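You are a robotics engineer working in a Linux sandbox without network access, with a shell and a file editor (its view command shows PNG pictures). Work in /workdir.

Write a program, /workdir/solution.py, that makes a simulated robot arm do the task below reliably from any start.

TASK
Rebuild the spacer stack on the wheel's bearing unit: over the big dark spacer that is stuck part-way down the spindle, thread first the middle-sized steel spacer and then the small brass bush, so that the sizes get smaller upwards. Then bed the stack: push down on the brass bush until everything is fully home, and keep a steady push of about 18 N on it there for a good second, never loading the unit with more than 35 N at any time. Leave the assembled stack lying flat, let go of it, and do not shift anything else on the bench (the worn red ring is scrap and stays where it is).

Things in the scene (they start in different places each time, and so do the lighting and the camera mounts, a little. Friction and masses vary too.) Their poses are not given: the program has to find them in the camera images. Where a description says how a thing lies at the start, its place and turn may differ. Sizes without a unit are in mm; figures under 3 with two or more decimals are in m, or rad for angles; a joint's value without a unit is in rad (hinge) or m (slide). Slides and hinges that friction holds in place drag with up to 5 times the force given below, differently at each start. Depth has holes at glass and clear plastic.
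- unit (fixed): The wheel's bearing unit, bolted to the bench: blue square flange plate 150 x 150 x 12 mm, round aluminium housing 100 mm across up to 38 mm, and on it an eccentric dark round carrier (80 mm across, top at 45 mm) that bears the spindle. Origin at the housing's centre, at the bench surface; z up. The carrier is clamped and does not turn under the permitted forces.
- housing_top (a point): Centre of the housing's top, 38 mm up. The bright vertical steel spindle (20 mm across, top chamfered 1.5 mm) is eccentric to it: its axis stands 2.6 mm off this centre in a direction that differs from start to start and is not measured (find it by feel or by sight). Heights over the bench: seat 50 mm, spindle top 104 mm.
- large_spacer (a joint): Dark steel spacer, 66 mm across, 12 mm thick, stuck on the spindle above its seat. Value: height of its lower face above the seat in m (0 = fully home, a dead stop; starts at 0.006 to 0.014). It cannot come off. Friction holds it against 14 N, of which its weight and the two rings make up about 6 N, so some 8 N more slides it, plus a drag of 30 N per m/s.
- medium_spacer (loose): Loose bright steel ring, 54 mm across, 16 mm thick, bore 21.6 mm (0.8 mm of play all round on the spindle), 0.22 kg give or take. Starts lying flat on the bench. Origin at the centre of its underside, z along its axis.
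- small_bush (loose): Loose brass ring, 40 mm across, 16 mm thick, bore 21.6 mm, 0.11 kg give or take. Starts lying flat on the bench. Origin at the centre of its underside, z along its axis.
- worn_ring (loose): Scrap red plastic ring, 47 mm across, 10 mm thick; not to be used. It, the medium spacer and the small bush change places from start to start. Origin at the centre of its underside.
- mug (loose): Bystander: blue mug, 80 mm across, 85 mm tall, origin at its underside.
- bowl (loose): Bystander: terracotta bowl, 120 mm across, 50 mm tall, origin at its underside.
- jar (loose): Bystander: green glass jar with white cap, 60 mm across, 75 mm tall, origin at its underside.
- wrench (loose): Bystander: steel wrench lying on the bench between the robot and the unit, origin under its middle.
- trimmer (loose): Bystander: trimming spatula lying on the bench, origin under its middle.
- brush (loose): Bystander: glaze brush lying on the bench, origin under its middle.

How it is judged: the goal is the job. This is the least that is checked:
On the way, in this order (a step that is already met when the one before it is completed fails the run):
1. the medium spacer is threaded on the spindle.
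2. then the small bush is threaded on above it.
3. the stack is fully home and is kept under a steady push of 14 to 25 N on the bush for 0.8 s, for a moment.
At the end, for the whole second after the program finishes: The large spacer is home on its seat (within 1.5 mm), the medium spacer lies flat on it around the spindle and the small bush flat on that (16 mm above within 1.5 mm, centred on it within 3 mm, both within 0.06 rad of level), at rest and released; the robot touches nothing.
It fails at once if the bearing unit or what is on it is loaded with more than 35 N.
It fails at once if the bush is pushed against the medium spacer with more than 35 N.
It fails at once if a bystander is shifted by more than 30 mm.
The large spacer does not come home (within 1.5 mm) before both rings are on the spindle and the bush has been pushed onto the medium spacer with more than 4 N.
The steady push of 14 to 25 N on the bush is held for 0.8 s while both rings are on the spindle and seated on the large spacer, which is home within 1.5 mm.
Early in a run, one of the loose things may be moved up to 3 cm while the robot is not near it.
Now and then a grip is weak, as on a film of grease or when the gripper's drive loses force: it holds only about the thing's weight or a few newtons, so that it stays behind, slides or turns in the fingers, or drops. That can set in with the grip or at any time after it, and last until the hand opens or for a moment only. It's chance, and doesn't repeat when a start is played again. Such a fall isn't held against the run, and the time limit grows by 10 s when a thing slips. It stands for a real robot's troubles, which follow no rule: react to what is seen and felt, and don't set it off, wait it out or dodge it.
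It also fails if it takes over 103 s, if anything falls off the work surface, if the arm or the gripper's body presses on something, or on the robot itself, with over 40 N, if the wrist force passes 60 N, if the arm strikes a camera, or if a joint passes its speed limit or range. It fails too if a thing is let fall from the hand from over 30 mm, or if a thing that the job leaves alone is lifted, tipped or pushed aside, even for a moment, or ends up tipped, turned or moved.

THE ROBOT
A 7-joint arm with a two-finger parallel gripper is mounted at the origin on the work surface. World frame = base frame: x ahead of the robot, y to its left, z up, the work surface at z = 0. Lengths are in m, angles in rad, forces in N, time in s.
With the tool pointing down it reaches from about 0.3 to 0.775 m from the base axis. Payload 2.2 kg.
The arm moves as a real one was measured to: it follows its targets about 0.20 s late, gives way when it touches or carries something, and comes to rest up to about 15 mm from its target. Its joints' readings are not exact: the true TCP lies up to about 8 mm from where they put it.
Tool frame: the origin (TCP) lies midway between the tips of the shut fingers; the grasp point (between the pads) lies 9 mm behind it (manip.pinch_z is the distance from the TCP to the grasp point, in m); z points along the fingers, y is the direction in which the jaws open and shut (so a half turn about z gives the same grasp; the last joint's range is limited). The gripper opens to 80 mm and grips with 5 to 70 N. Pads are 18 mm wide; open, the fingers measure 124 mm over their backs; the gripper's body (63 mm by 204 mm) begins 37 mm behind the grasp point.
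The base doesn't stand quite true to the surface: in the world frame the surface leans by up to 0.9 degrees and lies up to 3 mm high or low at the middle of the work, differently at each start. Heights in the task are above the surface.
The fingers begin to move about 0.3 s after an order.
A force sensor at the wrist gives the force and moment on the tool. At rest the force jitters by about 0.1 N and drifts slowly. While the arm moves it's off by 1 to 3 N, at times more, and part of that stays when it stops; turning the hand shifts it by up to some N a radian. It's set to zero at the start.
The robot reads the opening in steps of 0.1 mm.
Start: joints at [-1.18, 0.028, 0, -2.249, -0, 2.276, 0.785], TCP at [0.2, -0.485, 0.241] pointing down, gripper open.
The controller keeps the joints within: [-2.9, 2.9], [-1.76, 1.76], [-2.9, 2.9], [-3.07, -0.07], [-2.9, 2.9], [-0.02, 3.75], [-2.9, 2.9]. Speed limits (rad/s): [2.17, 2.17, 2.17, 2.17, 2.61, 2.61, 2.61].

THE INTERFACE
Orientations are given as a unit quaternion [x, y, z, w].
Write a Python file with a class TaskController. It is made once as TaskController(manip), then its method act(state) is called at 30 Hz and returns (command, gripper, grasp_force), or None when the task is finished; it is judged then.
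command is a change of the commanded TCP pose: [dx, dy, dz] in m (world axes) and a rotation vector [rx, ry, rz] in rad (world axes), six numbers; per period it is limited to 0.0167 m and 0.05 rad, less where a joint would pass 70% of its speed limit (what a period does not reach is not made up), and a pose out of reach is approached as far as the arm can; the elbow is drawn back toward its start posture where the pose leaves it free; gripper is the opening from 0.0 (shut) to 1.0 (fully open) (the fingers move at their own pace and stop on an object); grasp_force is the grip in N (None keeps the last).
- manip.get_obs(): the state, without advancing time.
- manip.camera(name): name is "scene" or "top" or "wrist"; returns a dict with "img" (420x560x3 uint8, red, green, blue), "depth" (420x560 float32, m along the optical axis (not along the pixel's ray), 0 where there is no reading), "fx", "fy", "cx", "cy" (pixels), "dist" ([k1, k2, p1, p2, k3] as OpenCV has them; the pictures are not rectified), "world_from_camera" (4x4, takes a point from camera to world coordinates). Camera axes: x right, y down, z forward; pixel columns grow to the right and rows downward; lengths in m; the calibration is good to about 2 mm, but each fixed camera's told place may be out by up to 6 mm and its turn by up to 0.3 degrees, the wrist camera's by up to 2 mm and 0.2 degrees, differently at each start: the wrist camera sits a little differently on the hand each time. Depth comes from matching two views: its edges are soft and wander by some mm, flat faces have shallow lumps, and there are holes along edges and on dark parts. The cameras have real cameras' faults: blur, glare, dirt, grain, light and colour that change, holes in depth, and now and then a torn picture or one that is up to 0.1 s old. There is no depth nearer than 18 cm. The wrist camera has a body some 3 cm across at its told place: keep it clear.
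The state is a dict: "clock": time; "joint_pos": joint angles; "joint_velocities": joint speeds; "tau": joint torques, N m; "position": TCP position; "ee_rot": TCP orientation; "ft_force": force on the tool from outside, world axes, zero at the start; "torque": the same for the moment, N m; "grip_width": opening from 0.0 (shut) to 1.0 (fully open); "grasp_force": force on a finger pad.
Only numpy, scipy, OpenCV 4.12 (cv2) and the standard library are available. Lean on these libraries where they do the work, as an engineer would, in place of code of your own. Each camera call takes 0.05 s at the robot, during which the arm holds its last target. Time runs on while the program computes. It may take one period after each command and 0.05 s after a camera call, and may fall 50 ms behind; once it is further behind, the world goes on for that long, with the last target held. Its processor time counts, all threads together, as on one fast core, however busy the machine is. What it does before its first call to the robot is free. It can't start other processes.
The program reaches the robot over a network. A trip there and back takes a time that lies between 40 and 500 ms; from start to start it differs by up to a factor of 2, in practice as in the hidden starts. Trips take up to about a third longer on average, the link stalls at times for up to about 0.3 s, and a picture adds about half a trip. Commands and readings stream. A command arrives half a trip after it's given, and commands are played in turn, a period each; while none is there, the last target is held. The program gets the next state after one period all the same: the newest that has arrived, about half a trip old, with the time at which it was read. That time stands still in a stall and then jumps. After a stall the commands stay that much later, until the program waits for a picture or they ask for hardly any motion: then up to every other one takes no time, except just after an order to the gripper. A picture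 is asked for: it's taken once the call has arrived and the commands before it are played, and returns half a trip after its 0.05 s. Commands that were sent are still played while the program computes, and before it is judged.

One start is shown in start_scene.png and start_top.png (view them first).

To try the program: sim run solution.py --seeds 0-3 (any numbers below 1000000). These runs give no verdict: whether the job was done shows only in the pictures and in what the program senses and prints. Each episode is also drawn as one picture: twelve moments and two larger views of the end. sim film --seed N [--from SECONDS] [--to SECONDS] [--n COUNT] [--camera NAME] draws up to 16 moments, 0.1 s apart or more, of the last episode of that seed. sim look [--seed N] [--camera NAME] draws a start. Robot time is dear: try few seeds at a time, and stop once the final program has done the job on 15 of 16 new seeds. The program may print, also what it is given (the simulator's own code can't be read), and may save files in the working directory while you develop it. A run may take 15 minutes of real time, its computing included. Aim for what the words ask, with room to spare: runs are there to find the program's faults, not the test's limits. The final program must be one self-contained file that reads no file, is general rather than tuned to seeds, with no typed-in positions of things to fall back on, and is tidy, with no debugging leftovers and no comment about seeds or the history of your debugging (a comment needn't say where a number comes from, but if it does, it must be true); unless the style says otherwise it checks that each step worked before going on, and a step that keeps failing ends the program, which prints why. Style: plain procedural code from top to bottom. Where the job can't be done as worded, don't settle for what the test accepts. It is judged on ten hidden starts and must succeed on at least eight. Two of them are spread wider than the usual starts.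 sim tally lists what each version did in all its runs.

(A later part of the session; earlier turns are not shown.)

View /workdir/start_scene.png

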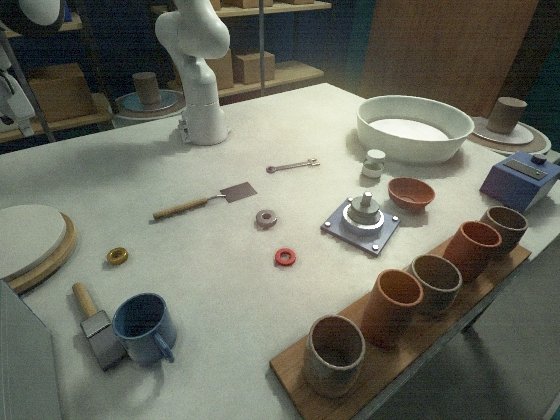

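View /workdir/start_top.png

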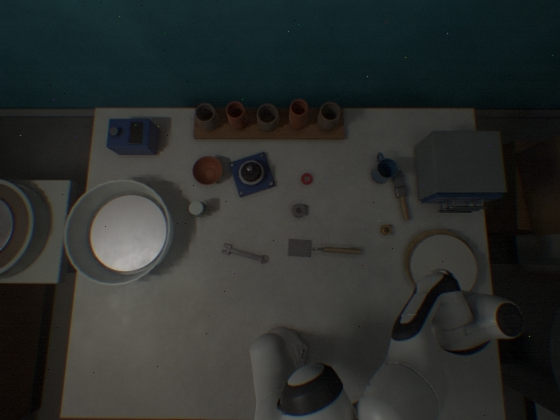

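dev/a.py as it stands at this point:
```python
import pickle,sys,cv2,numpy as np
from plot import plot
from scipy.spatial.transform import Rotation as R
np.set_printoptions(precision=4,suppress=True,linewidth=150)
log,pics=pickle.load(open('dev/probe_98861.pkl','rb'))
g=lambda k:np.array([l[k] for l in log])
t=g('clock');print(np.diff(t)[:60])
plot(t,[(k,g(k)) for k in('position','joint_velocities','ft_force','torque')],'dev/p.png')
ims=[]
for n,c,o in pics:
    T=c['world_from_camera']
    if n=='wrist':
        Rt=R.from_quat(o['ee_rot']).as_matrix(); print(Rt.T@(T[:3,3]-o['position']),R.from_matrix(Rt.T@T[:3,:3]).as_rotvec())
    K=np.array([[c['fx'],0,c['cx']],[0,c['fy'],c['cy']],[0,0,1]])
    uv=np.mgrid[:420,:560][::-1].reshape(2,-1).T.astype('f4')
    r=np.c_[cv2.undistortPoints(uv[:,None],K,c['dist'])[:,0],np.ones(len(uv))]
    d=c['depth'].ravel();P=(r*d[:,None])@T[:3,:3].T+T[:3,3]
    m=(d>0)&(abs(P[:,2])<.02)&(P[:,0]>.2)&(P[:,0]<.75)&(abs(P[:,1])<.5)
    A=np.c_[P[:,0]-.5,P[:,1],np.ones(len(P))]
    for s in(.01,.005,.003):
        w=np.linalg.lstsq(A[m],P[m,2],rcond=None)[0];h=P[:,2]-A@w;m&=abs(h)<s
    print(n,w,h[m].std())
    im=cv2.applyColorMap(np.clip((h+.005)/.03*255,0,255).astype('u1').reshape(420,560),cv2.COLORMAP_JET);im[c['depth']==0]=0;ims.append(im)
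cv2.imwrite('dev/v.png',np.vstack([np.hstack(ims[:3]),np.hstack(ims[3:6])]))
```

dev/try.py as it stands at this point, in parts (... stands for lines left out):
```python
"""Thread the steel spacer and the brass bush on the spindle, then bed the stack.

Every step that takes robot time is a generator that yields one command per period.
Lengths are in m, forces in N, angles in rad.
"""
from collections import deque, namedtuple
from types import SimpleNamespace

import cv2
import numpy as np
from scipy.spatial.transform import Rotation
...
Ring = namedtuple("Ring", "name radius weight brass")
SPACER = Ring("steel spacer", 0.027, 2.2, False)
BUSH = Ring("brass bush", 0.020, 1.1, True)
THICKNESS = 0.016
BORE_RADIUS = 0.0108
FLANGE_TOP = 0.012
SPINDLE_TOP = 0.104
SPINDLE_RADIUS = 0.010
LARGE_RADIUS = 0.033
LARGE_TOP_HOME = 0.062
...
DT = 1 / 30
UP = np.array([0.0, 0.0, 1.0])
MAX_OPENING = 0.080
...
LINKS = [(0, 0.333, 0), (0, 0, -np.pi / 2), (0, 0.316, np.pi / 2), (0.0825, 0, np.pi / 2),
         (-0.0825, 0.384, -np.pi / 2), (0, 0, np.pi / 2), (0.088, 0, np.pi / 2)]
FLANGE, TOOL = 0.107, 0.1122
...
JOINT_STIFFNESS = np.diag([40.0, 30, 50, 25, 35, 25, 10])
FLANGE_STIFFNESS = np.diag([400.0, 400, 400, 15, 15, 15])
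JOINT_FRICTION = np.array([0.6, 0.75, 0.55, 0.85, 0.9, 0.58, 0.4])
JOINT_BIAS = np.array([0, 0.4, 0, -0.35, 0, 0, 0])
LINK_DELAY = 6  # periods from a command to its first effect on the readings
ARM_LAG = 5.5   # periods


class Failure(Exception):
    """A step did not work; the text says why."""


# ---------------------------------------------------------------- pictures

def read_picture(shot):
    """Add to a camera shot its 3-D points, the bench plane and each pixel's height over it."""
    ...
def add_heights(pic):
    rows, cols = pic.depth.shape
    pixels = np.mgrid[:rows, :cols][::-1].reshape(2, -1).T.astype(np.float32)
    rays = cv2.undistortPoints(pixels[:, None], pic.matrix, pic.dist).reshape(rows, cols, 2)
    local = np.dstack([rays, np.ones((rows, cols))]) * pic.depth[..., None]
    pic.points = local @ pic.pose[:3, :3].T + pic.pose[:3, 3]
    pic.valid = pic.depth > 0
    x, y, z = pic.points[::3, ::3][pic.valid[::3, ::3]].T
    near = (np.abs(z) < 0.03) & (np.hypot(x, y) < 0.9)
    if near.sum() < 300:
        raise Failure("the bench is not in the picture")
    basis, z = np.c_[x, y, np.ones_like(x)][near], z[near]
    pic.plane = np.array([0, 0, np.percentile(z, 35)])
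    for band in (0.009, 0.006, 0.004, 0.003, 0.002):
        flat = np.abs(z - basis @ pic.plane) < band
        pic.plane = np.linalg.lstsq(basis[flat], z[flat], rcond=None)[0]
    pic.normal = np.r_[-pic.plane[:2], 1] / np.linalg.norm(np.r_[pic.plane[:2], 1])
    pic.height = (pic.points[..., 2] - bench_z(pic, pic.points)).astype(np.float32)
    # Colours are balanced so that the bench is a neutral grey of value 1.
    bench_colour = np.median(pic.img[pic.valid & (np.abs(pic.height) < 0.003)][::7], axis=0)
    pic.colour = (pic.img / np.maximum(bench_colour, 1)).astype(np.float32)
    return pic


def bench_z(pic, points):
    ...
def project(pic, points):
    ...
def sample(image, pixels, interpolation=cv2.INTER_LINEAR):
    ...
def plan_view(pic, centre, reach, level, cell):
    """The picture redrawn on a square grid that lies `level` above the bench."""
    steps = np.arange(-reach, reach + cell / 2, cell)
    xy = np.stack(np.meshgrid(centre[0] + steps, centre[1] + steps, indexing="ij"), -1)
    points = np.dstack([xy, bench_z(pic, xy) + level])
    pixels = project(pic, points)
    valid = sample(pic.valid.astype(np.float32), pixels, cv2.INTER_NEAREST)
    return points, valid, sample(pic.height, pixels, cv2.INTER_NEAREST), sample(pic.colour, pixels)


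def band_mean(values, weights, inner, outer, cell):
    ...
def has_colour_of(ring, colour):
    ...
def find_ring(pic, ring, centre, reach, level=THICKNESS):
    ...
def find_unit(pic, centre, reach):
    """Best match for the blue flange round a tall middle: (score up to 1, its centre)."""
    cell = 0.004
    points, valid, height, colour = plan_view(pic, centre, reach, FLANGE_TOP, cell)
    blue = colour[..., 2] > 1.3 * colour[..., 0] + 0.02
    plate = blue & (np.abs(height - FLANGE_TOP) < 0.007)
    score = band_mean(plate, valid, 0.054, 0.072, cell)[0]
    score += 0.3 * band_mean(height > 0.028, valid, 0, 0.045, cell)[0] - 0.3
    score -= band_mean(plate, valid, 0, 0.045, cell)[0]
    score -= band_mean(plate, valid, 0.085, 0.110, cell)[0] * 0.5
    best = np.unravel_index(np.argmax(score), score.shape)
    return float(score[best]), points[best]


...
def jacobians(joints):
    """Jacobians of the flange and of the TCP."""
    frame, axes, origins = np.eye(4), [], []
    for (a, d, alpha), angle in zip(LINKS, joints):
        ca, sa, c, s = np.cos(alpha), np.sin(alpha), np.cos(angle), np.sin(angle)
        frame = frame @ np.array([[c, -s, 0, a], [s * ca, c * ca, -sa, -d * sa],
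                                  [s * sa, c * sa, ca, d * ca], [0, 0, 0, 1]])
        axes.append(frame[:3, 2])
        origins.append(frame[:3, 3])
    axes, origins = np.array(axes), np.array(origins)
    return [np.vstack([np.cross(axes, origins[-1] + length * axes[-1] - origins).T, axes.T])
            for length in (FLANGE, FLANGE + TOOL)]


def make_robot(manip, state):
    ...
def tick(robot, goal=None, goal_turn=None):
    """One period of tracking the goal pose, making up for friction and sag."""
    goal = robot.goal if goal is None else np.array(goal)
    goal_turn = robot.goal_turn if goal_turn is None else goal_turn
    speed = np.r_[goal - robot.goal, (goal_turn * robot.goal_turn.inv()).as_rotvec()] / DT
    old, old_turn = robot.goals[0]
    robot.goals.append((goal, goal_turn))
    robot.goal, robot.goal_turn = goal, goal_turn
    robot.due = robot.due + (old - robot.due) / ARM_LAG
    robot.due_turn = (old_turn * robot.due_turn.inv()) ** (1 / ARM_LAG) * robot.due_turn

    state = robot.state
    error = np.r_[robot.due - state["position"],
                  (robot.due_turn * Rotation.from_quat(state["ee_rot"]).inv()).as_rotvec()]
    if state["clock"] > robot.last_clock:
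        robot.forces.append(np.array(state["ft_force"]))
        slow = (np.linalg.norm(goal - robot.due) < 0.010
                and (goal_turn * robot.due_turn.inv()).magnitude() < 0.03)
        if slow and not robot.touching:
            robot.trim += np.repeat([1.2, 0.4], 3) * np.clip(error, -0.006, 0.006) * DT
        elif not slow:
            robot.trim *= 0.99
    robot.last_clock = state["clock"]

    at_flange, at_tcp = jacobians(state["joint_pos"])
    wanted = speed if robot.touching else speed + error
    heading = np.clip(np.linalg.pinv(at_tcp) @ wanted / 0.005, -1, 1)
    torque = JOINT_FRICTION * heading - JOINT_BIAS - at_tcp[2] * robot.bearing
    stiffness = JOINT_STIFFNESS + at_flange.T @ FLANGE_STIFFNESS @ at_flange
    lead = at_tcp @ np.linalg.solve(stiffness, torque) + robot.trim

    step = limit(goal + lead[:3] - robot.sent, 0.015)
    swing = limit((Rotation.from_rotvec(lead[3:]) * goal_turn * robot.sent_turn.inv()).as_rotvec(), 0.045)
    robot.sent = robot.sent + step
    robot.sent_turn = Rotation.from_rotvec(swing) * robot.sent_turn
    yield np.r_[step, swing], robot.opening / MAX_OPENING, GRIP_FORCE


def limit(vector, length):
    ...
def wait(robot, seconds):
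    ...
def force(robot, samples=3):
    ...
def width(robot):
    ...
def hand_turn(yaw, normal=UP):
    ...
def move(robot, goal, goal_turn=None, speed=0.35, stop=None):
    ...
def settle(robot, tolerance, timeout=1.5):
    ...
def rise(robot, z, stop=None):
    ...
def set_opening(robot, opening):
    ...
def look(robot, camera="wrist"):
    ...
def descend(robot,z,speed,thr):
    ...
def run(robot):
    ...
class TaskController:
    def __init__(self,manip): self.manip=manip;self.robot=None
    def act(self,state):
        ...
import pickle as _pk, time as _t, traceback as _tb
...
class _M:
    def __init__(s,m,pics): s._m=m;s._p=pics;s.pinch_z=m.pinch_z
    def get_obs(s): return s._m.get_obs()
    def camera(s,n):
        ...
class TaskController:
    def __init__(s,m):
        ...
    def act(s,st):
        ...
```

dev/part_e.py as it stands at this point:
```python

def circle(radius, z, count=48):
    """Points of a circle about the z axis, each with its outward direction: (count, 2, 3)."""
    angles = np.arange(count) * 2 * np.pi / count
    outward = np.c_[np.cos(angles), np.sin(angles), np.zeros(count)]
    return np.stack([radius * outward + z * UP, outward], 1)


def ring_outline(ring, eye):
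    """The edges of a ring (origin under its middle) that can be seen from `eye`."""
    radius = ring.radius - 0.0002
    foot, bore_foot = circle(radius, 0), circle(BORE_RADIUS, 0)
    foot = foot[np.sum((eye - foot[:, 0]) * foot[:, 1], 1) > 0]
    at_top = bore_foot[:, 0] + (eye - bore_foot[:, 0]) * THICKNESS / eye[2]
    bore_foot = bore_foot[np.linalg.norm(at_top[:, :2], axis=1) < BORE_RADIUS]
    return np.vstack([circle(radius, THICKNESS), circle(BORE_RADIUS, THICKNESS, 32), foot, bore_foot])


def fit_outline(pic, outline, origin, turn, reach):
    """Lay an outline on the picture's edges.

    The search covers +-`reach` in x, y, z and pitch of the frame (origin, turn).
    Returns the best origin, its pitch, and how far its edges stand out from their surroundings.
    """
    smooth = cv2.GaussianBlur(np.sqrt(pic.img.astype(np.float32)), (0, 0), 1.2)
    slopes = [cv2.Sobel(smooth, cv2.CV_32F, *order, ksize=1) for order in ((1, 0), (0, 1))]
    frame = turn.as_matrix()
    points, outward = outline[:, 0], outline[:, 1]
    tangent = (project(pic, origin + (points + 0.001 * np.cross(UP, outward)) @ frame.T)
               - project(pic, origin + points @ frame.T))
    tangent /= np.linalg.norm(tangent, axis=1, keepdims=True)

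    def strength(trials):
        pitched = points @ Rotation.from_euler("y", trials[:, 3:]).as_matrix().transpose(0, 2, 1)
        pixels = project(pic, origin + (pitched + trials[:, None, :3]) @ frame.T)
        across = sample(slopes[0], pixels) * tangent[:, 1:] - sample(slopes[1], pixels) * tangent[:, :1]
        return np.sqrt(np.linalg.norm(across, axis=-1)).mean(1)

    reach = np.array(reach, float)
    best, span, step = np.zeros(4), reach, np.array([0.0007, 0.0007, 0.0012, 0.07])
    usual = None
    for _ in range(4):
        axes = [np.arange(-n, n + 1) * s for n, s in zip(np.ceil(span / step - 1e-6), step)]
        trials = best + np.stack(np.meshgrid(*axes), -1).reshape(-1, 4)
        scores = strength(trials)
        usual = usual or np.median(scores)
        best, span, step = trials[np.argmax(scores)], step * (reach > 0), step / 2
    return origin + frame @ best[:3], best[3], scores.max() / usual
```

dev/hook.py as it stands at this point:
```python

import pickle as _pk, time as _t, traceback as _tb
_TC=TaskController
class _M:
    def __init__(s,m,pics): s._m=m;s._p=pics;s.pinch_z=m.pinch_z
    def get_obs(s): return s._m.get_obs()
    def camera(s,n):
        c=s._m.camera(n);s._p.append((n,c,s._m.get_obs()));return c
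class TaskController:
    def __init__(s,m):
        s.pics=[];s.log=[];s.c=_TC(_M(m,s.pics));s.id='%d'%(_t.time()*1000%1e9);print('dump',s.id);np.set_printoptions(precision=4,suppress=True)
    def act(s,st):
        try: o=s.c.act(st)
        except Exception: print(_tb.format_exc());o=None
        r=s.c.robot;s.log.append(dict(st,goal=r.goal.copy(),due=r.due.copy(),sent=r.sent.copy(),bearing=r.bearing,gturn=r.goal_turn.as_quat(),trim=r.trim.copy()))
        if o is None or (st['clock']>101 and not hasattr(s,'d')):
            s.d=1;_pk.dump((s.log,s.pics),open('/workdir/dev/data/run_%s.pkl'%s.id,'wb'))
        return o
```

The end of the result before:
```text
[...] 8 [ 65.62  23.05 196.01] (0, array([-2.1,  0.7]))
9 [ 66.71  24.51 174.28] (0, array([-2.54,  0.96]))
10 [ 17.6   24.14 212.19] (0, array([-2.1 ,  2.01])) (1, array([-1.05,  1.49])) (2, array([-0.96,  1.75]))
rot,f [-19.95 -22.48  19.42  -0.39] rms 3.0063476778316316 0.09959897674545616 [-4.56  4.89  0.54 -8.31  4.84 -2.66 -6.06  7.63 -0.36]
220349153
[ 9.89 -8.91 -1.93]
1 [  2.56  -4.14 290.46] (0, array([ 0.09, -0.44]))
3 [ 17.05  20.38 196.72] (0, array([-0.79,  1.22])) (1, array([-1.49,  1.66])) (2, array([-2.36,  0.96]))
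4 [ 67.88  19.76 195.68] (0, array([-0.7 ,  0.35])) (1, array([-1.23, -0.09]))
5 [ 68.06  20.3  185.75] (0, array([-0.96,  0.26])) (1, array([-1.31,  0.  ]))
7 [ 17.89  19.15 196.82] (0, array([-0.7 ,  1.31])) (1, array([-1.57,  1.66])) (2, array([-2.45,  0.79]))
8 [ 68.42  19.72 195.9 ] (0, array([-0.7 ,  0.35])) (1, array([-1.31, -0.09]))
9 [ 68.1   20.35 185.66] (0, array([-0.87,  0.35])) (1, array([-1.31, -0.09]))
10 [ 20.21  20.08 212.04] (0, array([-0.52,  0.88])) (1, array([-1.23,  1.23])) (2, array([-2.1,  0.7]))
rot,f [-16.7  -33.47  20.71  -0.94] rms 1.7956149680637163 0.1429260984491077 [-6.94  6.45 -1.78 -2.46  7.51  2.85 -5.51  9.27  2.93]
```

```bash
cd /workdir; cat > solution.py <<'E'
"""Thread the steel spacer and the brass bush on the spindle, then bed the stack.

The job itself is in do_job() at the end. Every step that takes robot time is a
generator that yields one command per period. Units are m, N, rad and s.
"""
from collections import deque, namedtuple
from types import SimpleNamespace

import cv2
import numpy as np
from scipy.optimize import least_squares
from scipy.spatial.transform import Rotation

cv2.setNumThreads(1)

# ---------------------------------------------------------------- the parts

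Ring = namedtuple("Ring", "name radius weight brass home_top")
SPACER = Ring("steel spacer", 0.027, 2.2, False, 0.078)
BUSH = Ring("brass bush", 0.020, 1.1, True, 0.094)
THICKNESS = 0.016
BORE_RADIUS = 0.0108
FLANGE_TOP = 0.012
SPINDLE_TOP = 0.104
SPINDLE_RADIUS = 0.010
CHAMFER = 0.0015
MAX_GAP = 0.014  # under the large spacer, before the stack is bedded

# ---------------------------------------------------------------- the robot

DT = 1 / 30
UP = np.array([0.0, 0.0, 1.0])
MAX_OPENING = 0.080
# Link parameters (a, d, alpha) of the arm, then the lengths to its flange and on to the TCP.
LINKS = [(0, 0.333, 0), (0, 0, -np.pi / 2), (0, 0.316, np.pi / 2), (0.0825, 0, np.pi / 2),
         (-0.0825, 0.384, -np.pi / 2), (0, 0, np.pi / 2), (0.088, 0, np.pi / 2)]
FLANGE, TOOL = 0.107, 0.1122
# A model of how the arm gives way, matched to its logged motion: springs in the joints
# and at the flange, dry friction in the joints and a small standing torque.
JOINT_STIFFNESS = np.diag([40.0, 30, 50, 25, 35, 25, 10])
FLANGE_STIFFNESS = np.diag([400.0, 400, 400, 15, 15, 15])
JOINT_FRICTION = np.array([0.6, 0.75, 0.55, 0.85, 0.9, 0.58, 0.4])
JOINT_BIAS = np.array([0, 0.4, 0, -0.35, 0, 0, 0])
LINK_DELAY = 6  # periods from a command to its first effect on the readings
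ARM_LAG = 5.5   # periods
CAMERA_OFFSET = np.array([0.066, 0.019, 0.091])  # from the TCP, pointing down at yaw 0

# ---------------------------------------------------------------- choices

WORK_CENTRE, WORK_REACH = np.array([0.5, -0.05]), 0.45  # the square that is searched
SURVEY_POSE = np.array([0.56, -0.10, 0.40])
TRAVEL_HEIGHT = 0.135   # of the TCP over the bench: a held ring clears the spindle
GRIP_HEIGHT = 0.004     # of the fingertips over a ring's underside
GRIP_FORCE = 15.0
PUSH_FORCE = 18.0
FREEING_FORCE = 27.0    # for a stack that PUSH_FORCE does not bring home
PUSH_SECONDS = 1.6
ATTEMPTS = 4


class Failure(Exception):
    """A step did not work; the text says why."""


# ---------------------------------------------------------------- pictures

def read_picture(shot):
    return SimpleNamespace(
        img=shot["img"], depth=shot["depth"], dist=np.asarray(shot["dist"], float),
        matrix=np.array([[shot["fx"], 0, shot["cx"]], [0, shot["fy"], shot["cy"]], [0, 0, 1]]),
        pose=np.array(shot["world_from_camera"], float))


def turned(pic, turn):
    """A wrist picture with its camera turned about the TCP."""
    pose = np.eye(4)
    pose[:3, :3] = turn.as_matrix() @ pic.pose[:3, :3]
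    pose[:3, 3] = pic.tcp + turn.apply(pic.pose[:3, 3] - pic.tcp)
    return SimpleNamespace(**{**vars(pic), "pose": pose})


def add_heights(pic):
    """Add to a picture its 3-D points, the bench plane and each pixel's height over it."""
    rows, cols = pic.depth.shape
    pixels = np.mgrid[:rows, :cols][::-1].reshape(2, -1).T.astype(np.float32)
    rays = cv2.undistortPoints(pixels[:, None], pic.matrix, pic.dist).reshape(rows, cols, 2)
    local = np.dstack([rays, np.ones((rows, cols))]) * pic.depth[..., None]
    pic.points = local @ pic.pose[:3, :3].T + pic.pose[:3, 3]
    pic.valid = pic.depth > 0
    points = pic.points[::3, ::3][pic.valid[::3, ::3]]
    points = points[(np.abs(points[:, 2]) < 0.03) & (np.hypot(points[:, 0], points[:, 1]) < 0.9)]
    if len(points) < 300:
        raise Failure("the bench is not in the picture")
    level = np.array([0, 0, np.percentile(points[:, 2], 35)])
    pic.plane = fit_plane(points, level, (0.009, 0.006, 0.004, 0.003, 0.002))
    pic.height = (pic.points[..., 2] - plane_z(pic.plane, pic.points)).astype(np.float32)
    # Colours are balanced so that the bench is a neutral grey of value 1.
    bench_colour = np.median(pic.img[pic.valid & (np.abs(pic.height) < 0.003)][::7], axis=0)
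    pic.colour = (pic.img / np.maximum(bench_colour, 1)).astype(np.float32)
    return pic


def fit_plane(points, plane, bands):
    """Refit z = a x + b y + c to the points within ever narrower bands round it."""
    basis = np.c_[points[:, :2], np.ones(len(points))]
    for band in bands:
        near = np.abs(points[:, 2] - basis @ plane) < band
        if near.sum() >= 30:
            plane = np.linalg.lstsq(basis[near], points[near, 2], rcond=None)[0]
    return plane


def plane_z(plane, points):
    return points[..., :2] @ plane[:2] + plane[2]


def plane_normal(plane):
    normal = np.r_[-plane[:2], 1]
    return normal / np.linalg.norm(normal)


def project(pic, points):
    """Pixel coordinates of an array of world points, of any shape."""
    local = (points - pic.pose[:3, 3]) @ pic.pose[:3, :3]
    x, y = (local[..., k] / np.maximum(local[..., 2], 1e-3) for k in (0, 1))
    k1, k2, p1, p2, k3 = pic.dist
    r2 = np.minimum(x * x + y * y, 1.6)  # the lens model folds back outside the picture
    gain = 1 + r2 * (k1 + r2 * (k2 + r2 * k3))
    u = x * gain + 2 * p1 * x * y + p2 * (r2 + 2 * x * x)
    v = y * gain + 2 * p2 * x * y + p1 * (r2 + 2 * y * y)
    return np.stack([u, v], -1) * np.diag(pic.matrix)[:2] + pic.matrix[:2, 2]


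def sample(image, pixels, interpolation=cv2.INTER_LINEAR):
    return cv2.remap(image, pixels.astype(np.float32), None, interpolation)


def plan_view(pic, centre, reach, level, cell):
    """The picture redrawn on a square grid that lies `level` above the bench."""
    steps = np.arange(-reach, reach + cell / 2, cell)
    xy = np.stack(np.meshgrid(centre[0] + steps, centre[1] + steps, indexing="ij"), -1)
    points = np.dstack([xy, plane_z(pic.plane, xy) + level])
    pixels = project(pic, points)
    valid = sample(pic.valid.astype(np.float32), pixels, cv2.INTER_NEAREST)
    return points, valid, sample(pic.height, pixels, cv2.INTER_NEAREST), sample(pic.colour, pixels)


def band_mean(values, weights, inner, outer, cell):
    """The weighted mean of a plan view over an annulus about each of its cells."""
    n = int(outer / cell) + 1
    radii = np.hypot(*np.mgrid[-n:n + 1, -n:n + 1]) * cell
    kernel = ((radii >= inner) & (radii <= outer)).astype(np.float32)
    total, cover = (cv2.filter2D(a.astype(np.float32), -1, kernel / kernel.sum(),
                                 borderType=cv2.BORDER_CONSTANT) for a in (values * weights, weights))
    return total / np.maximum(cover, 0.3)


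def annulus(pic, centre, inner, outer):
    """Mask of the pixels whose points lie in a vertical tube about `centre`."""
    radii = np.linalg.norm(pic.points[..., :2] - centre[:2], axis=-1)
    return pic.valid & (radii >= inner) & (radii <= outer)


def has_colour_of(ring, colour):
    red, green, blue = np.moveaxis(colour, -1, 0)
    warmth = (red - blue) / (red + blue + 0.05)
    if ring.brass:
        return (warmth > 0.17) & (green - blue > 0.42 * (red - blue))
    return np.abs(warmth) < 0.15


def find_unit(pic, centre, reach):
    """Best match for the blue flange round a tall middle: (score up to 1, its centre)."""
    cell = 0.004
    points, valid, height, colour = plan_view(pic, centre, reach, FLANGE_TOP, cell)
    blue = colour[..., 2] > 1.3 * colour[..., 0] + 0.02
    plate = blue & (np.abs(height - FLANGE_TOP) < 0.007)
    score = (band_mean(plate, valid, 0.054, 0.072, cell)
             - band_mean(plate, valid, 0, 0.045, cell)
             - 0.5 * band_mean(plate, valid, 0.085, 0.110, cell)
             - 0.3 * (1 - band_mean(height > 0.028, valid, 0, 0.045, cell)))
    best = np.unravel_index(np.argmax(score), score.shape)
    return float(score[best]), points[best]


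def find_ring(pic, ring, centre, reach, levels=(THICKNESS,)):
    """Best match for a ring with its top at one of `levels`: (score up to 1, centre of its top)."""
    cell, matches = 0.002, []
    face = (BORE_RADIUS + 0.002, ring.radius - 0.002, cell)
    for level in levels:
        points, valid, height, colour = plan_view(pic, centre, reach, level, cell)
        at_level = np.clip(1.6 - np.abs(height - level) / 0.005, 0, 1)
        score = (band_mean(at_level, valid, *face)
                 - band_mean(at_level, valid, ring.radius + 0.003, ring.radius + 0.010, cell)
                 - 0.4 * band_mean(at_level, valid, 0, 0.006, cell)
                 - 0.7 * (1 - band_mean(has_colour_of(ring, colour), np.ones_like(valid), *face)))
        score = cv2.GaussianBlur(score, (0, 0), 0.75)
        best = np.unravel_index(np.argmax(score), score.shape)
        matches.append((float(score[best]), points[best]))
    return best_match(matches)


def best_match(matches):
    return max(matches, key=lambda match: match[0])


def circle(radius, z, count=48):
    """Points of a circle about the z axis, each with its outward direction: (count, 2, 3)."""
    angles = np.arange(count) * 2 * np.pi / count
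    outward = np.c_[np.cos(angles), np.sin(angles), np.zeros(count)]
    return np.stack([radius * outward + z * UP, outward], 1)


def ring_outline(ring, eye):
    """The edges of a ring (origin under its middle) that can be seen from `eye`."""
    radius = ring.radius - 0.0002  # the rim is slightly faceted
    foot, bore_foot = circle(radius, 0), circle(BORE_RADIUS, 0)
    foot = foot[np.sum((eye - foot[:, 0]) * foot[:, 1], 1) > 0]
    at_top = bore_foot[:, 0] + (eye - bore_foot[:, 0]) * THICKNESS / eye[2]
    bore_foot = bore_foot[np.linalg.norm(at_top[:, :2], axis=1) < BORE_RADIUS]
    return np.vstack([circle(radius, THICKNESS), circle(BORE_RADIUS, THICKNESS, 32), foot, bore_foot])


def fit_outline(pic, outline, origin, turn, reach):
    """Lay an outline on the picture's edges.

    The search covers +-`reach` in x, y, z and pitch of the frame (origin, turn). Returns the
    best origin, its pitch, and how many times stronger its edges are than those nearby.
    """
    smooth = cv2.GaussianBlur(np.sqrt(pic.img.astype(np.float32)), (0, 0), 1.2)
    slopes = [cv2.Sobel(smooth, cv2.CV_32F, *order, ksize=1) for order in ((1, 0), (0, 1))]
    frame = turn.as_matrix()
    points, outward = outline[:, 0], outline[:, 1]
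    along = (project(pic, origin + (points + 0.001 * np.cross(UP, outward)) @ frame.T)
             - project(pic, origin + points @ frame.T))
    along /= np.linalg.norm(along, axis=1, keepdims=True)

    reach = np.array(reach, float)
    best, span, step, usual = np.zeros(4), reach, np.array([0.0008, 0.0008, 0.0015, 0.08]), None
    for _ in range(4):
        axes = [np.arange(-n, n + 1) * s for n, s in zip(np.round(span / step), step)]
        trials = best + np.stack(np.meshgrid(*axes), -1).reshape(-1, 4)
        pitched = points @ Rotation.from_euler("y", trials[:, 3:]).as_matrix().transpose(0, 2, 1)
        pixels = project(pic, origin + (pitched + trials[:, None, :3]) @ frame.T)
        across = sample(slopes[0], pixels) * along[:, 1:] - sample(slopes[1], pixels) * along[:, :1]
        scores = np.sqrt(np.linalg.norm(across, axis=-1)).mean(1)
        usual = usual or np.median(scores) + 1e-9
        best, span, step = trials[np.argmax(scores)], step * (reach > 0), step / 2
    return origin + frame @ best[:3], best[3], scores.max() / usual


def fit_ring(pic, ring, origin, turn, reach):
    eye = turn.inv().apply(pic.pose[:3, 3] - origin)
    return fit_outline(pic, ring_outline(ring, eye), origin, turn, reach)


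# ---------------------------------------------------------------- moving the arm

def jacobians(joints):
    """Jacobians of the flange and of the TCP."""
    frame, axes, origins = np.eye(4), [], []
    for (a, d, alpha), angle in zip(LINKS, joints):
        ca, sa, c, s = np.cos(alpha), np.sin(alpha), np.cos(angle), np.sin(angle)
        frame = frame @ np.array([[c, -s, 0, a], [s * ca, c * ca, -sa, -d * sa],
                                  [s * sa, c * sa, ca, d * ca], [0, 0, 0, 1]])
        axes.append(frame[:3, 2])
        origins.append(frame[:3, 3])
    axes, origins = np.array(axes), np.array(origins)
    return [np.vstack([np.cross(axes, origins[-1] + length * axes[-1] - origins).T, axes.T])
            for length in (FLANGE, FLANGE + TOOL)]


def make_robot(manip, state):
    position, turn = np.array(state["position"]), Rotation.from_quat(state["ee_rot"])
    return SimpleNamespace(
        manip=manip, state=state, last_clock=-1.0,
        goal=position, goal_turn=turn,  # where the TCP should be
        sent=position, sent_turn=turn,  # the pose the arm has been told
        due=position, due_turn=turn,    # where the delayed readings should show it
        goals=deque([(position, turn)] * LINK_DELAY, LINK_DELAY),
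        trim=np.zeros(6),               # integral of the tracking error
        give=np.zeros(3),               # offset by which contact forces are controlled
        touching=False,                 # in contact, tracking errors are left alone
        load=0.0,                       # weight in the hand
        opening=MAX_OPENING,
        forces=deque([np.zeros(3)], 8),
        skew=np.zeros(3))               # error of the hand's read turn, with the arm along x


def tick(robot, goal=None, goal_turn=None):
    """One period of tracking the goal pose, making up for friction and sag."""
    goal = robot.goal if goal is None else np.array(goal)
    goal_turn = robot.goal_turn if goal_turn is None else goal_turn
    speed = np.r_[goal - robot.goal, (goal_turn * robot.goal_turn.inv()).as_rotvec()] / DT
    old, old_turn = robot.goals[0]
    robot.goals.append((goal, goal_turn))
    robot.goal, robot.goal_turn = goal, goal_turn
    robot.due = robot.due + (old - robot.due) / ARM_LAG
    robot.due_turn = (old_turn * robot.due_turn.inv()) ** (1 / ARM_LAG) * robot.due_turn

    state = robot.state
    error = np.r_[robot.due - state["position"],
                  (robot.due_turn * Rotation.from_quat(state["ee_rot"]).inv()).as_rotvec()]
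    if is_fresh(robot):
        robot.forces.append(np.array(state["ft_force"]))
        if np.linalg.norm(goal - robot.due) > 0.010 or (goal_turn * robot.due_turn.inv()).magnitude() > 0.03:
            robot.trim *= 0.99
        elif not robot.touching:
            robot.trim += np.repeat([1.2, 0.4], 3) * np.clip(error, -0.003, 0.003) * DT
    if not robot.touching:
        robot.give *= 0.8
    robot.last_clock = state["clock"]

    at_flange, at_tcp = jacobians(state["joint_pos"])
    wanted = speed if robot.touching else speed + error
    heading = np.clip(np.linalg.pinv(at_tcp) @ wanted / 0.005, -1, 1)
    torque = JOINT_FRICTION * heading - JOINT_BIAS + at_tcp[2] * robot.load
    stiffness = JOINT_STIFFNESS + at_flange.T @ FLANGE_STIFFNESS @ at_flange
    lead = at_tcp @ np.linalg.solve(stiffness, torque) + robot.trim

    step = limit(goal + lead[:3] + robot.give - robot.sent, 0.015)
    swing = limit((Rotation.from_rotvec(lead[3:]) * goal_turn * robot.sent_turn.inv()).as_rotvec(), 0.045)
    robot.sent = robot.sent + step
    robot.sent_turn = Rotation.from_rotvec(swing) * robot.sent_turn
    yield np.r_[step, swing], robot.opening / MAX_OPENING, GRIP_FORCE


def limit(vector, length):
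    return vector * min(1.0, length / max(np.linalg.norm(vector), 1e-12))


def is_fresh(robot):
    """False while the link stalls and the readings stand still."""
    return robot.state["clock"] > robot.last_clock


def force(robot, samples=3):
    return np.mean(list(robot.forces)[-samples:], axis=0)


def width(robot):
    return robot.state["grip_width"] * MAX_OPENING


def azimuth(point):
    return np.arctan2(point[1], point[0])


def skew_at(robot, point):
    """The turn from the hand as read to the true hand. It swings round with the arm."""
    return Rotation.from_rotvec(Rotation.from_euler("z", azimuth(point)).apply(robot.skew))


def upright(yaw, normal=UP):
    """A frame with z along `normal` and x toward `yaw`."""
    return Rotation.from_rotvec(np.cross(UP, normal)) * Rotation.from_euler("z", yaw)


def hand_turn(yaw, normal=UP):
    """The hand pointing against `normal`, with its camera on the side toward `yaw`."""
    return upright(yaw, normal) * Rotation.from_euler("x", np.pi)


def wait(robot, seconds):
    for _ in range(round(seconds / DT)):
        yield from tick(robot)


def move(robot, goal, goal_turn=None, speed=0.35, check=None):
    """A smooth straight move; `check` is called every period and may raise a Failure."""
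    start = robot.goal
    # Yaw and lean are blended apart, so that yaw never takes the way round the back.
    yaws, normals = [], []
    for turn in (robot.goal_turn, robot.goal_turn if goal_turn is None else goal_turn):
        normals.append(turn.apply(-UP))
        yaws.append(azimuth((upright(0, normals[-1]).inv() * turn).apply([1, 0, 0])))
    distance = np.linalg.norm(goal - start)
    angle = abs(yaws[1] - yaws[0]) + np.linalg.norm(normals[1] - normals[0])
    seconds = max(1.5 * distance / speed, 1.4 * angle, 2.4 * np.sqrt(distance), 0.2)
    for u in np.linspace(0, 1, int(seconds / DT) + 2)[1:]:
        u = u * u * (3 - 2 * u)
        turn = hand_turn((1 - u) * yaws[0] + u * yaws[1], (1 - u) * normals[0] + u * normals[1])
        yield from tick(robot, start + u * (goal - start), turn)
        if check:
            check()


def settle(robot, tolerance, check=None):
    """Wait, for 1.5 s at most, until the readings have stayed near the goal for a moment."""
    steady = 0
    for _ in range(45):
        yield from tick(robot)
        if check:
            check()
        near = np.linalg.norm(robot.goal - robot.state["position"]) < tolerance
        steady = steady + 1 if near else 0
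        if steady >= 4:
            return


def halt(robot):
    """Make the place where the hand is its goal, which also takes off any push."""
    position = np.array(robot.state["position"])
    robot.goal = robot.due = position
    robot.goals.extend([(position, robot.goal_turn)] * LINK_DELAY)


def rise(robot, z, check=None):
    robot.touching = False
    if robot.goal[2] < z:
        yield from move(robot, np.r_[robot.goal[:2], z], check=check)


def lower_until_touch(robot, z, speed, threshold, zero, check=None):
    """Go straight down to z at most. Returns whether the force rose by `threshold` over `zero`."""
    while robot.goal[2] > z:
        yield from tick(robot, robot.goal - UP * speed * DT * is_fresh(robot))
        if check:
            check()
        if force(robot, 2)[2] - zero[2] > threshold:
            return True
    return False


def set_opening(robot, opening):
    """Order an opening and wait until the fingers have got there or have stopped on something."""
    robot.opening = opening
    first, deadline, widths = width(robot), robot.state["clock"] + 2.0, deque(maxlen=5)
    while robot.state["clock"] < deadline and abs(width(robot) - opening) > 0.001:
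        yield from tick(robot)
        if is_fresh(robot):
            widths.append(width(robot))
        if len(widths) == 5 and np.ptp(widths) < 0.0003 and abs(width(robot) - first) > 0.002:
            return


# ---------------------------------------------------------------- looking

def look(robot):
    """A wrist picture, with the camera's pose corrected for the hand's skew."""
    pic = read_picture(robot.manip.camera("wrist"))
    state = robot.manip.get_obs()
    pic.tcp = np.array(state["position"])
    skew = skew_at(robot, pic.tcp)
    pic.hand = skew * Rotation.from_quat(state["ee_rot"]) * Rotation.from_euler("x", np.pi)
    return turned(pic, skew)


def measure(robot, read, tolerance, complaint):
    """Take pictures until two agree. `read` makes a tuple led by a point of each, or None."""
    results = []
    for _ in range(5):
        result = read(look(robot))
        if result is not None:
            if any(np.linalg.norm(result[0] - other[0]) < tolerance for other in results):
                return result
            results.append(result)
    raise Failure(complaint)


def hover_camera(robot, point, height, ahead=0.0):
    """Put the camera over a point, or `ahead` of it, with the TCP at `height`."""
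    goal = np.r_[point[:2] - CAMERA_OFFSET[:2] + [ahead, 0], height]
    goal[:2] = limit(goal[:2], 0.72)
    yield from move(robot, goal, hand_turn(0))
    yield from settle(robot, 0.002)


def survey(robot):
    """Pictures of the whole work area from all three cameras."""
    yield from move(robot, SURVEY_POSE, hand_turn(0))
    yield from settle(robot, 0.004)
    fixed = [read_picture(robot.manip.camera(name)) for name in ("scene", "top")]
    return [add_heights(pic) for pic in fixed + [look(robot)]]


def spot_ring(pics, ring, levels=(THICKNESS,)):
    score, point = best_match([find_ring(pic, ring, WORK_CENTRE, WORK_REACH, levels) for pic in pics])
    if score < 0.35:
        raise Failure(f"the {ring.name} is nowhere to be seen")
    return point


def sight_spindle(robot, guess, reach):
    """Where the spindle's top appears at the height of `guess`, and the picture that shows it."""
    def read(pic):
        rim = circle(SPINDLE_RADIUS - 0.0001, -CHAMFER)
        top, _, contrast = fit_outline(pic, rim, guess, Rotation.identity(), [reach, reach, 0, 0])
        return (top, pic) if contrast > 1.5 else None
    return measure(robot, read, 0.0005, "the spindle's top cannot be made out")


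def measure_unit(robot, hint):
    """Sight the spindle from three places, which gives both its top and the hand's skew."""
    yield from hover_camera(robot, hint, 0.22)
    pic = add_heights(look(robot))
    score, centre = find_unit(pic, hint, 0.15)
    if score < 0.5:
        raise Failure("the bearing unit is not where it seemed to be")
    plane = pic.plane
    views = [sight_spindle(robot, np.r_[centre[:2], plane_z(plane, centre) + SPINDLE_TOP], 0.010)]
    first = views[0][0]
    yield from hover_camera(robot, first, first[2] + 0.016)
    views.append(sight_spindle(robot, first, 0.005))
    yield from move(robot, views[1][0] + 0.016 * UP)
    yield from settle(robot, 0.002)
    views.append(sight_spindle(robot, views[1][0], 0.005))

    def misfit(unknowns):
        turn, top = Rotation.from_rotvec(unknowns[:3]), unknowns[3:]
        in_pixels = [project(turned(view, turn), top) - project(view, seen) for seen, view in views]
        return np.r_[np.ravel(in_pixels), 10 * unknowns[:3], 100 * (top[2] - first[2])]

    skew, top = np.split(least_squares(misfit, np.r_[np.zeros(3), first], x_scale="jac").x, 2)
    print("DBG skew", skew, top - first, misfit(np.r_[skew, top]), robot.state["clock"])
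    if np.linalg.norm(skew) > 0.09 or abs(top[2] - first[2]) > 0.007:
        raise Failure("the views of the spindle do not agree")
    robot.skew = Rotation.from_euler("z", -azimuth(top)).apply(skew)
    axis = Rotation.from_rotvec(skew).apply(plane_normal(plane))
    return SimpleNamespace(top=top, axis=axis, bench=top[2] - SPINDLE_TOP)


def stack_height(robot, unit, ring):
    """Look down on the stack: the height of this ring's top, or None unless it lies flat there."""
    yield from rise(robot, unit.bench + TRAVEL_HEIGHT)
    yield from hover_camera(robot, unit.top, unit.bench + 0.215)
    for _ in range(2):
        pic = add_heights(look(robot))
        face = annulus(pic, unit.top, ring.radius - 0.007, ring.radius - 0.003) & (pic.height > 0.03)
        if face.sum() < 60:
            continue
        low, middle, high = np.percentile(pic.height[face], [15, 50, 85])
        coloured = has_colour_of(ring, pic.colour[face]).mean()
        print("DBG stack", ring.name, np.array([low, middle, high]), coloured, np.median(pic.height[annulus(pic, unit.top, 0, .006)]), robot.state["clock"])
        in_place = -0.0015 < middle - ring.home_top < MAX_GAP + 0.004 or (ring.brass and abs(middle - ring.home_top) < 0.004)
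        if in_place and high - low < 0.006 and coloured > 0.4:
            return middle
    return None


# ---------------------------------------------------------------- picking a ring up

def sight_ring(robot, ring, hint):
    """Find a ring near `hint`: the centre of its underside, its axis, and the picture."""
    def read(pic):
        add_heights(pic)
        score, top = find_ring(pic, ring, hint, 0.16)
        if score < 0.75:  # after a fall it may lean on something or lie on the unit
            score, top = find_ring(pic, ring, hint, 0.16, FALLEN_LEVELS)
        if score < 0.42:
            return None
        face = pic.points[annulus(pic, top, BORE_RADIUS + 0.002, ring.radius - 0.004)]
        plane = fit_plane(face, np.array([0, 0, top[2]]), (0.009, 0.005, 0.003))
        axis, bench_axis = plane_normal(plane), plane_normal(pic.plane)
        if np.linalg.norm(axis - bench_axis) < 0.12 and plane_z(plane - pic.plane, top) < THICKNESS + 0.003:
            axis, base = bench_axis, np.r_[top[:2], plane_z(pic.plane, top)]
        else:
            base = np.r_[top[:2], plane_z(plane, top)] - THICKNESS * axis
        fitted, _, contrast = fit_ring(pic, ring, base, upright(0, axis), [0.004, 0.004, 0, 0])
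        print("DBG ring", score, base, axis, fitted - base, contrast)
        return (fitted if contrast > 1.3 else base), axis, pic

    yield from hover_camera(robot, hint, 0.27, ahead=0.05)
    return measure(robot, read, 0.003, f"the {ring.name} is not where it was expected")


def choose_yaw(pic, ring, base, axis, opening):
    """The turn of the hand that keeps it furthest from everything round the ring."""
    cloud = pic.points[::2, ::2][(pic.valid & (cv2.medianBlur(pic.height, 5) > 0.004))[::2, ::2]]
    cloud = upright(0, axis).inv().apply(cloud - base)
    radii = np.hypot(cloud[:, 0], cloud[:, 1])
    cloud = cloud[(radii < 0.16) & (radii > ring.radius + 0.005)]
    # The fingers, the body and the camera as boxes: centre, half sizes, height of the underside.
    jaw = opening / 2 + 0.008
    boxes = [((0, jaw), (0.010, 0.008), 0.0), ((0, -jaw), (0.010, 0.008), 0.0),
             ((0, 0), (0.013, opening / 2 + 0.023), 0.018), ((0, 0), (0.032, 0.102), 0.040),
             ((0.058, 0.005), (0.028, 0.035), 0.066)]
    options = []
    for yaw in azimuth(base) + np.arange(-1.7, 2.25, 0.1):
        local = upright(yaw).inv().apply(cloud)
        room = 0.030
        for centre, half, underside in boxes:
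            outside = np.abs(local[local[:, 2] > underside + 0.003, :2] - centre) - half
            gaps = np.linalg.norm(np.maximum(outside, 0), axis=1) + np.minimum(outside.max(1), 0)
            if len(gaps) > 3:
                room = min(room, np.partition(gaps, 3)[3])  # stray depth points do not count
        if abs(yaw) < 2.9:
            options.append((room - 0.003 * abs(yaw), room, yaw))
    _, room, yaw = max(options)
    print("DBG yaw", yaw, room)
    if room < -0.003:
        raise Failure(f"there is no room for the hand round the {ring.name}")
    return yaw


def holding(robot, ring):
    """A check for moves made with a ring in the hand."""
    def check():
        if abs(width(robot) - 2 * ring.radius) > 0.005:
            raise Failure(f"the {ring.name} slipped out of the fingers")
    return check


def pick_up(robot, ring, base, axis, pic):
    """Grip a ring and lift it. Returns the hand's pose at the grip."""
    robot.opening = 2 * ring.radius + 0.018
    yaw = choose_yaw(pic, ring, base, axis, robot.opening)
    turn = skew_at(robot, base).inv() * hand_turn(yaw, axis)
    grip = base + GRIP_HEIGHT * axis
    yield from move(robot, grip + 0.100 * axis, turn)
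    yield from settle(robot, 0.004)
    zero = force(robot, 5)

    def unobstructed():
        if np.linalg.norm(force(robot) - zero) > 8:
            raise Failure(f"the hand met something on its way down to the {ring.name}")

    yield from move(robot, grip + 0.003 * axis, speed=0.11, check=unobstructed)
    yield from move(robot, grip, check=unobstructed)
    yield from settle(robot, 0.0015, unobstructed)
    robot.touching = True
    yield from set_opening(robot, 0.0)
    print("DBG grip", width(robot), robot.state["grasp_force"], robot.state["clock"])
    if abs(width(robot) - 2 * ring.radius) > 0.004:
        raise Failure(f"the fingers did not close on the {ring.name}")
    robot.touching, robot.load = False, ring.weight
    yield from move(robot, grip + (TRAVEL_HEIGHT - GRIP_HEIGHT) * axis, speed=0.25, check=holding(robot, ring))
    return grip, turn


def let_go(robot, ring):
    robot.load = 0.0
    yield from set_opening(robot, 2 * ring.radius + 0.014)


def put_back(robot, unit, ring, grip, turn):
    """Set a badly held ring down where it was picked up."""
    check = holding(robot, ring)
    yield from rise(robot, unit.bench + TRAVEL_HEIGHT + 0.015, check)
    yield from move(robot, np.r_[grip[:2], robot.goal[2]], turn, check=check)
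    yield from move(robot, grip + 0.035 * UP, speed=0.15, check=check)
    yield from settle(robot, 0.003, check)
    yield from lower_until_touch(robot, grip[2] - 0.008, 0.018, 4.0, force(robot, 5), check)
    halt(robot)
    yield from let_go(robot, ring)


# ---------------------------------------------------------------- threading it

def sight_held_ring(robot, ring):
    """The held ring's underside from the TCP, in the hand's upright frame, and its pitch."""
    def read(pic):
        guess = pic.tcp - pic.hand.apply([0, 0, GRIP_HEIGHT + 0.003])
        base, pitch, contrast = fit_ring(pic, ring, guess, pic.hand, [0.007, 0.003, 0.0075, 0.24])
        offset = pic.hand.inv().apply(base - pic.tcp)
        print("DBG held", offset * 1e3, pitch, contrast, robot.state["clock"])
        return (offset, pitch) if contrast > 1.6 and abs(pitch) < 0.24 else None
    return measure(robot, read, 0.0012, f"the {ring.name} has shifted in the fingers")


def thread(robot, unit, ring, offset, pitch):
    """Lower the held ring down the spindle until it rests on the stack, and let go."""
    check = holding(robot, ring)
    hand = upright(0, unit.axis) * Rotation.from_euler("y", -pitch if abs(pitch) > 0.04 else 0)
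    turn = skew_at(robot, unit.top).inv() * hand * Rotation.from_euler("x", np.pi)
    at_top = unit.top - hand.apply(offset)  # the TCP, when the ring's underside is on the spindle's top
    around = [0.0028 * np.array([np.cos(a), np.sin(a), 0]) for a in np.radians([0, 180, 60, 240, 120, 300])]
    for shift in [np.zeros(3)] + around:
        yield from move(robot, at_top + shift + 0.006 * unit.axis, turn, check=check)
        yield from settle(robot, 0.0008, check)
        zero = force(robot, 6)
        blocked = yield from lower_until_touch(robot, at_top[2] - 0.003, 0.008, 6.0, zero, check)
        robot.touching = True
        if not blocked:
            blocked = yield from lower_until_touch(robot, at_top[2] - 0.011, 0.010, 6.0, zero, check)
        print("DBG entry", blocked, (robot.state["position"] - at_top) * 1e3, force(robot) - zero, robot.state["clock"])
        if robot.state["position"][2] < at_top[2] - (0.005 if blocked else 0.002):
            break
        halt(robot)
        yield from rise(robot, at_top[2] + 0.006, check)
    else:
        raise Failure(f"the {ring.name} does not go on the spindle")
    # The touch is kept light, so that the large spacer stays where it is stuck.
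    lowest = at_top[2] + ring.home_top - THICKNESS - SPINDLE_TOP - 0.010
    landed = yield from lower_until_touch(robot, lowest, 0.009, 3.0, zero, check)
    print("DBG seat", landed, (robot.state["position"] - at_top) * 1e3, force(robot) - zero, robot.state["clock"])
    halt(robot)
    yield from let_go(robot, ring)


def fit_on_spindle(robot, unit, ring, hint):
    """Bring one ring from near `hint` on to the stack, starting afresh if anything goes wrong."""
    origin = None
    for _ in range(ATTEMPTS):
        try:
            yield from rise(robot, unit.bench + TRAVEL_HEIGHT)
            try:
                sighting = yield from sight_ring(robot, ring, hint)
            except Failure:
                hint = spot_ring((yield from survey(robot)), ring, FALLEN_LEVELS)
                sighting = yield from sight_ring(robot, ring, hint)
            grip = yield from pick_up(robot, ring, *sighting)
            origin = origin or grip
            turn = skew_at(robot, unit.top).inv() * hand_turn(0, unit.axis)
            yield from move(robot, unit.top + 0.027 * unit.axis, turn, 0.30, holding(robot, ring))
            yield from settle(robot, 0.003, holding(robot, ring))
            try:
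                offset, pitch = sight_held_ring(robot, ring)
                unit.jaw_offset = offset[1]
                yield from thread(robot, unit, ring, offset, pitch)
            except Failure:
                if abs(width(robot) - 2 * ring.radius) < 0.005:
                    yield from put_back(robot, unit, ring, *origin)
                raise
            trouble = f"the {ring.name} is not lying on the stack"
        except Failure as failure:
            trouble = str(failure)
            halt(robot)
            yield from let_go(robot, ring)
        hint = robot.goal
        if np.linalg.norm(hint[:2] - unit.top[:2]) < 0.03:
            height = yield from stack_height(robot, unit, ring)
            if height is not None:
                return height
        print(f"Attempt failed: {trouble}.")
    raise Failure(f"gave up after {ATTEMPTS} attempts: {trouble}")


# ---------------------------------------------------------------- bedding the stack

def push(robot, zero, newtons, seconds):
    """Push straight down until the hand has stood still under that force for `seconds`."""
    deadline = robot.state["clock"] + 9.0
    since, rest_z = robot.state["clock"], robot.state["position"][2]
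    while robot.state["clock"] < since + seconds:
        excess = force(robot, 2) - zero - newtons * UP
        if is_fresh(robot):
            robot.give += limit(np.array([0.0008, 0.0008, 0.0012]) * excess, 0.007) * DT
        yield from tick(robot)
        clock, z = robot.state["clock"], robot.state["position"][2]
        if abs(excess[2]) > 2.0 or abs(z - rest_z) > 0.0004:
            since, rest_z = clock, z
        if clock > deadline or np.linalg.norm(force(robot, 2) - zero) > 31:
            raise Failure(f"a steady push of {newtons:.0f} N could not be kept")


def bed_stack(robot, unit, bush_top, forces):
    """Push on the bush with the fingertips astride the spindle, with each of `forces` in turn."""
    robot.opening = 2 * SPINDLE_RADIUS + 0.006
    turn = skew_at(robot, unit.top).inv() * hand_turn(0, unit.axis)
    middle = unit.top - [0, unit.jaw_offset, 0]
    yield from move(robot, np.r_[middle[:2], max(unit.top[2], unit.bench + bush_top) + 0.008], turn)
    yield from set_opening(robot, robot.opening)
    yield from settle(robot, 0.001)
    yield from wait(robot, 0.2)
    zero = force(robot, 6)
    if not (yield from lower_until_touch(robot, unit.bench + BUSH.home_top - 0.012, 0.009, 2.5, zero)):
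        raise Failure("the fingertips did not meet the bush")
    print("DBG touch", (robot.state["position"] - middle) * 1e3, robot.state["clock"])
    robot.touching = True
    for newtons in forces:
        yield from push(robot, zero, newtons, PUSH_SECONDS if newtons == PUSH_FORCE else 0.4)
    print("DBG pushed", (robot.state["position"] - middle) * 1e3, force(robot) - zero, robot.state["clock"])


# ---------------------------------------------------------------- the job

def do_job(robot):
    pics = yield from survey(robot)
    score, unit_hint = best_match([find_unit(pic, WORK_CENTRE, WORK_REACH + 0.1) for pic in pics])
    if score < 0.35:
        raise Failure("the bearing unit is nowhere to be seen")
    spacer_hint, bush_hint = spot_ring(pics, SPACER), spot_ring(pics, BUSH)
    unit = yield from measure_unit(robot, unit_hint)

    yield from fit_on_spindle(robot, unit, SPACER, spacer_hint)
    bush_top = yield from fit_on_spindle(robot, unit, BUSH, bush_hint)

    for forces in ([PUSH_FORCE], [FREEING_FORCE, PUSH_FORCE]):
        yield from bed_stack(robot, unit, bush_top, forces)
        halt(robot)
        bush_top = yield from stack_height(robot, unit, BUSH)
        if bush_top is None:
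            raise Failure("the bush is not lying flat on the stack after the push")
        if bush_top < BUSH.home_top + 0.0025:
            print("Done: the stack is bedded.")
            return
    raise Failure("the stack does not go home")


def run(robot):
    try:
        yield from do_job(robot)
    except Failure as failure:
        print(f"Stopped: {failure}.")
        halt(robot)
        yield from rise(robot, TRAVEL_HEIGHT)


class TaskController:
    def __init__(self, manip):
        self.manip = manip
        self.robot = self.steps = None

    def act(self, state):
        if self.robot is None:
            self.robot = make_robot(self.manip, state)
            self.steps = run(self.robot)
        self.robot.state = state
        return next(self.steps, None)
E
python3 - <<'E'
s=open('solution.py').read()
s=s.replace("ATTEMPTS = 4\n","ATTEMPTS = 4\n# Heights of a fallen ring's top: on the bench, leaning, on the flange, on the spindle's top.\nFALLEN_LEVELS = THICKNESS + np.array([0, FLANGE_TOP / 2, FLANGE_TOP, SPINDLE_TOP])\n")
open('solution.py','w').write(s)
E
sed -i 's/bearing=r.bearing,//' dev/hook.py
cat > dev/go.sh <<'E'
cd /workdir; cat solution.py dev/hook.py > dev/try.py; sim run dev/try.py --seeds $1
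E
sh dev/go.sh 4,5
```

```text
seed 4: ran (12.46 s, 0.62 s of it while the program computed)
  peaks (forces smoothed over 0.04 s; joint_speed as a share of its limit): {'wrist_N': 1.78, 'joint_speed': 0.32}
  printed:
    dump 220668950
    Stopped: the spindle's top cannot be made out.
seed 5: ran (69.42 s, 2.35 s of it while the program computed)
  peaks (forces smoothed over 0.04 s; joint_speed as a share of its limit): {'wrist_N': 18.06, 'joint_speed': 0.42}
  printed:
    dump 220668950
    DBG skew [ 0.0146  0.0189 -0.0151] [-0.0017  0.0006  0.0017] [-0.0084  0.0109  0.0136 -0.0005 -0.011  -0.0082  0.1462  0.1894 -0.1506
      0.1712] 10.2417
    DBG ring 0.9765368103981018 [ 0.538  -0.176  -0.0012] [-0.0075 -0.0201  0.9998] [-0.      0.0016  0.    ] 1.3251052314150138
    DBG ring 0.9772838950157166 [ 0.538  -0.174  -0.0011] [-0.0076 -0.02    0.9998] [-0.0002 -0.0001 -0.    ] 1.3402058303870354
    DBG yaw -0.01307937668698167 0.03
    DBG grip 0.05366757763975156 15.000033630421967 19.9583
    DBG held [-2.3    -0.9    -6.4375] 0.02 2.166532291981626 22.8583
    DBG held [-0.9    -1.4    -6.8125] 0.02 2.1429329481679242 22.8583
    DBG held [-0.9    -1.4    -6.8125] 0.02 2.155446902234319 22.8583
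    DBG entry False [-0.1681 -0.3832 -7.1224] [-0.7521  0.0423  0.2555] 28.1417
    DBG seat True [ -0.1886  -0.1311 -36.9915] [-1.8052 -0.1858  3.0774] 31.875
    DBG stack steel spacer [0.0865 0.0872 0.088 ] 1.0 0.10402302 34.5417
    DBG ring 0.9539256691932678 [ 0.668  -0.136  -0.0001] [-0.0068 -0.0196  0.9998] [-0.0005  0.0006  0.    ] 1.2623043450537823
    DBG ring 0.9476933479309082 [ 0.668  -0.136  -0.0002] [-0.0068 -0.0198  0.9998] [-0.0003  0.0008  0.    ] 1.276424957891849
    DBG yaw 0.09915220990605189 0.03
    DBG grip 0.03937490683229814 14.999752481294308 43.1917
    DBG held [-1.8 -1.2 -7. ] 0.02 2.068453430412876 46.125
    DBG held [-1.6    -1.5    -6.8125] 0.02 2.0789638568400113 46.125
    DBG entry False [-0.5474 -0.384  -7.3651] [-0.0248  0.2236 -0.0413] 50.925
    DBG seat True [ -0.5719  -0.2157 -20.213 ] [-1.6345  0.0532  2.8925] 52.725
    DBG stack brass bush [0.1026 0.1033 0.104 ] 1.0 0.10406917 55.3583
    DBG touch [ 0.1018 -0.0314 -1.3592] 59.875
    DBG pushed [ -0.0151   0.1467 -10.8471] [-2.6279 -0.5408 17.493 ] 65.8083
    DBG stack brass bush [0.0935 0.0942 0.0949] 1.0 0.104084104 67.675
    Done: the stack is bedded.
seed 4 drawn, picture: /workdir/pics/film_16_4.png
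seed 5 drawn, picture: /workdir/pics/film_16_5.png
2 run
```

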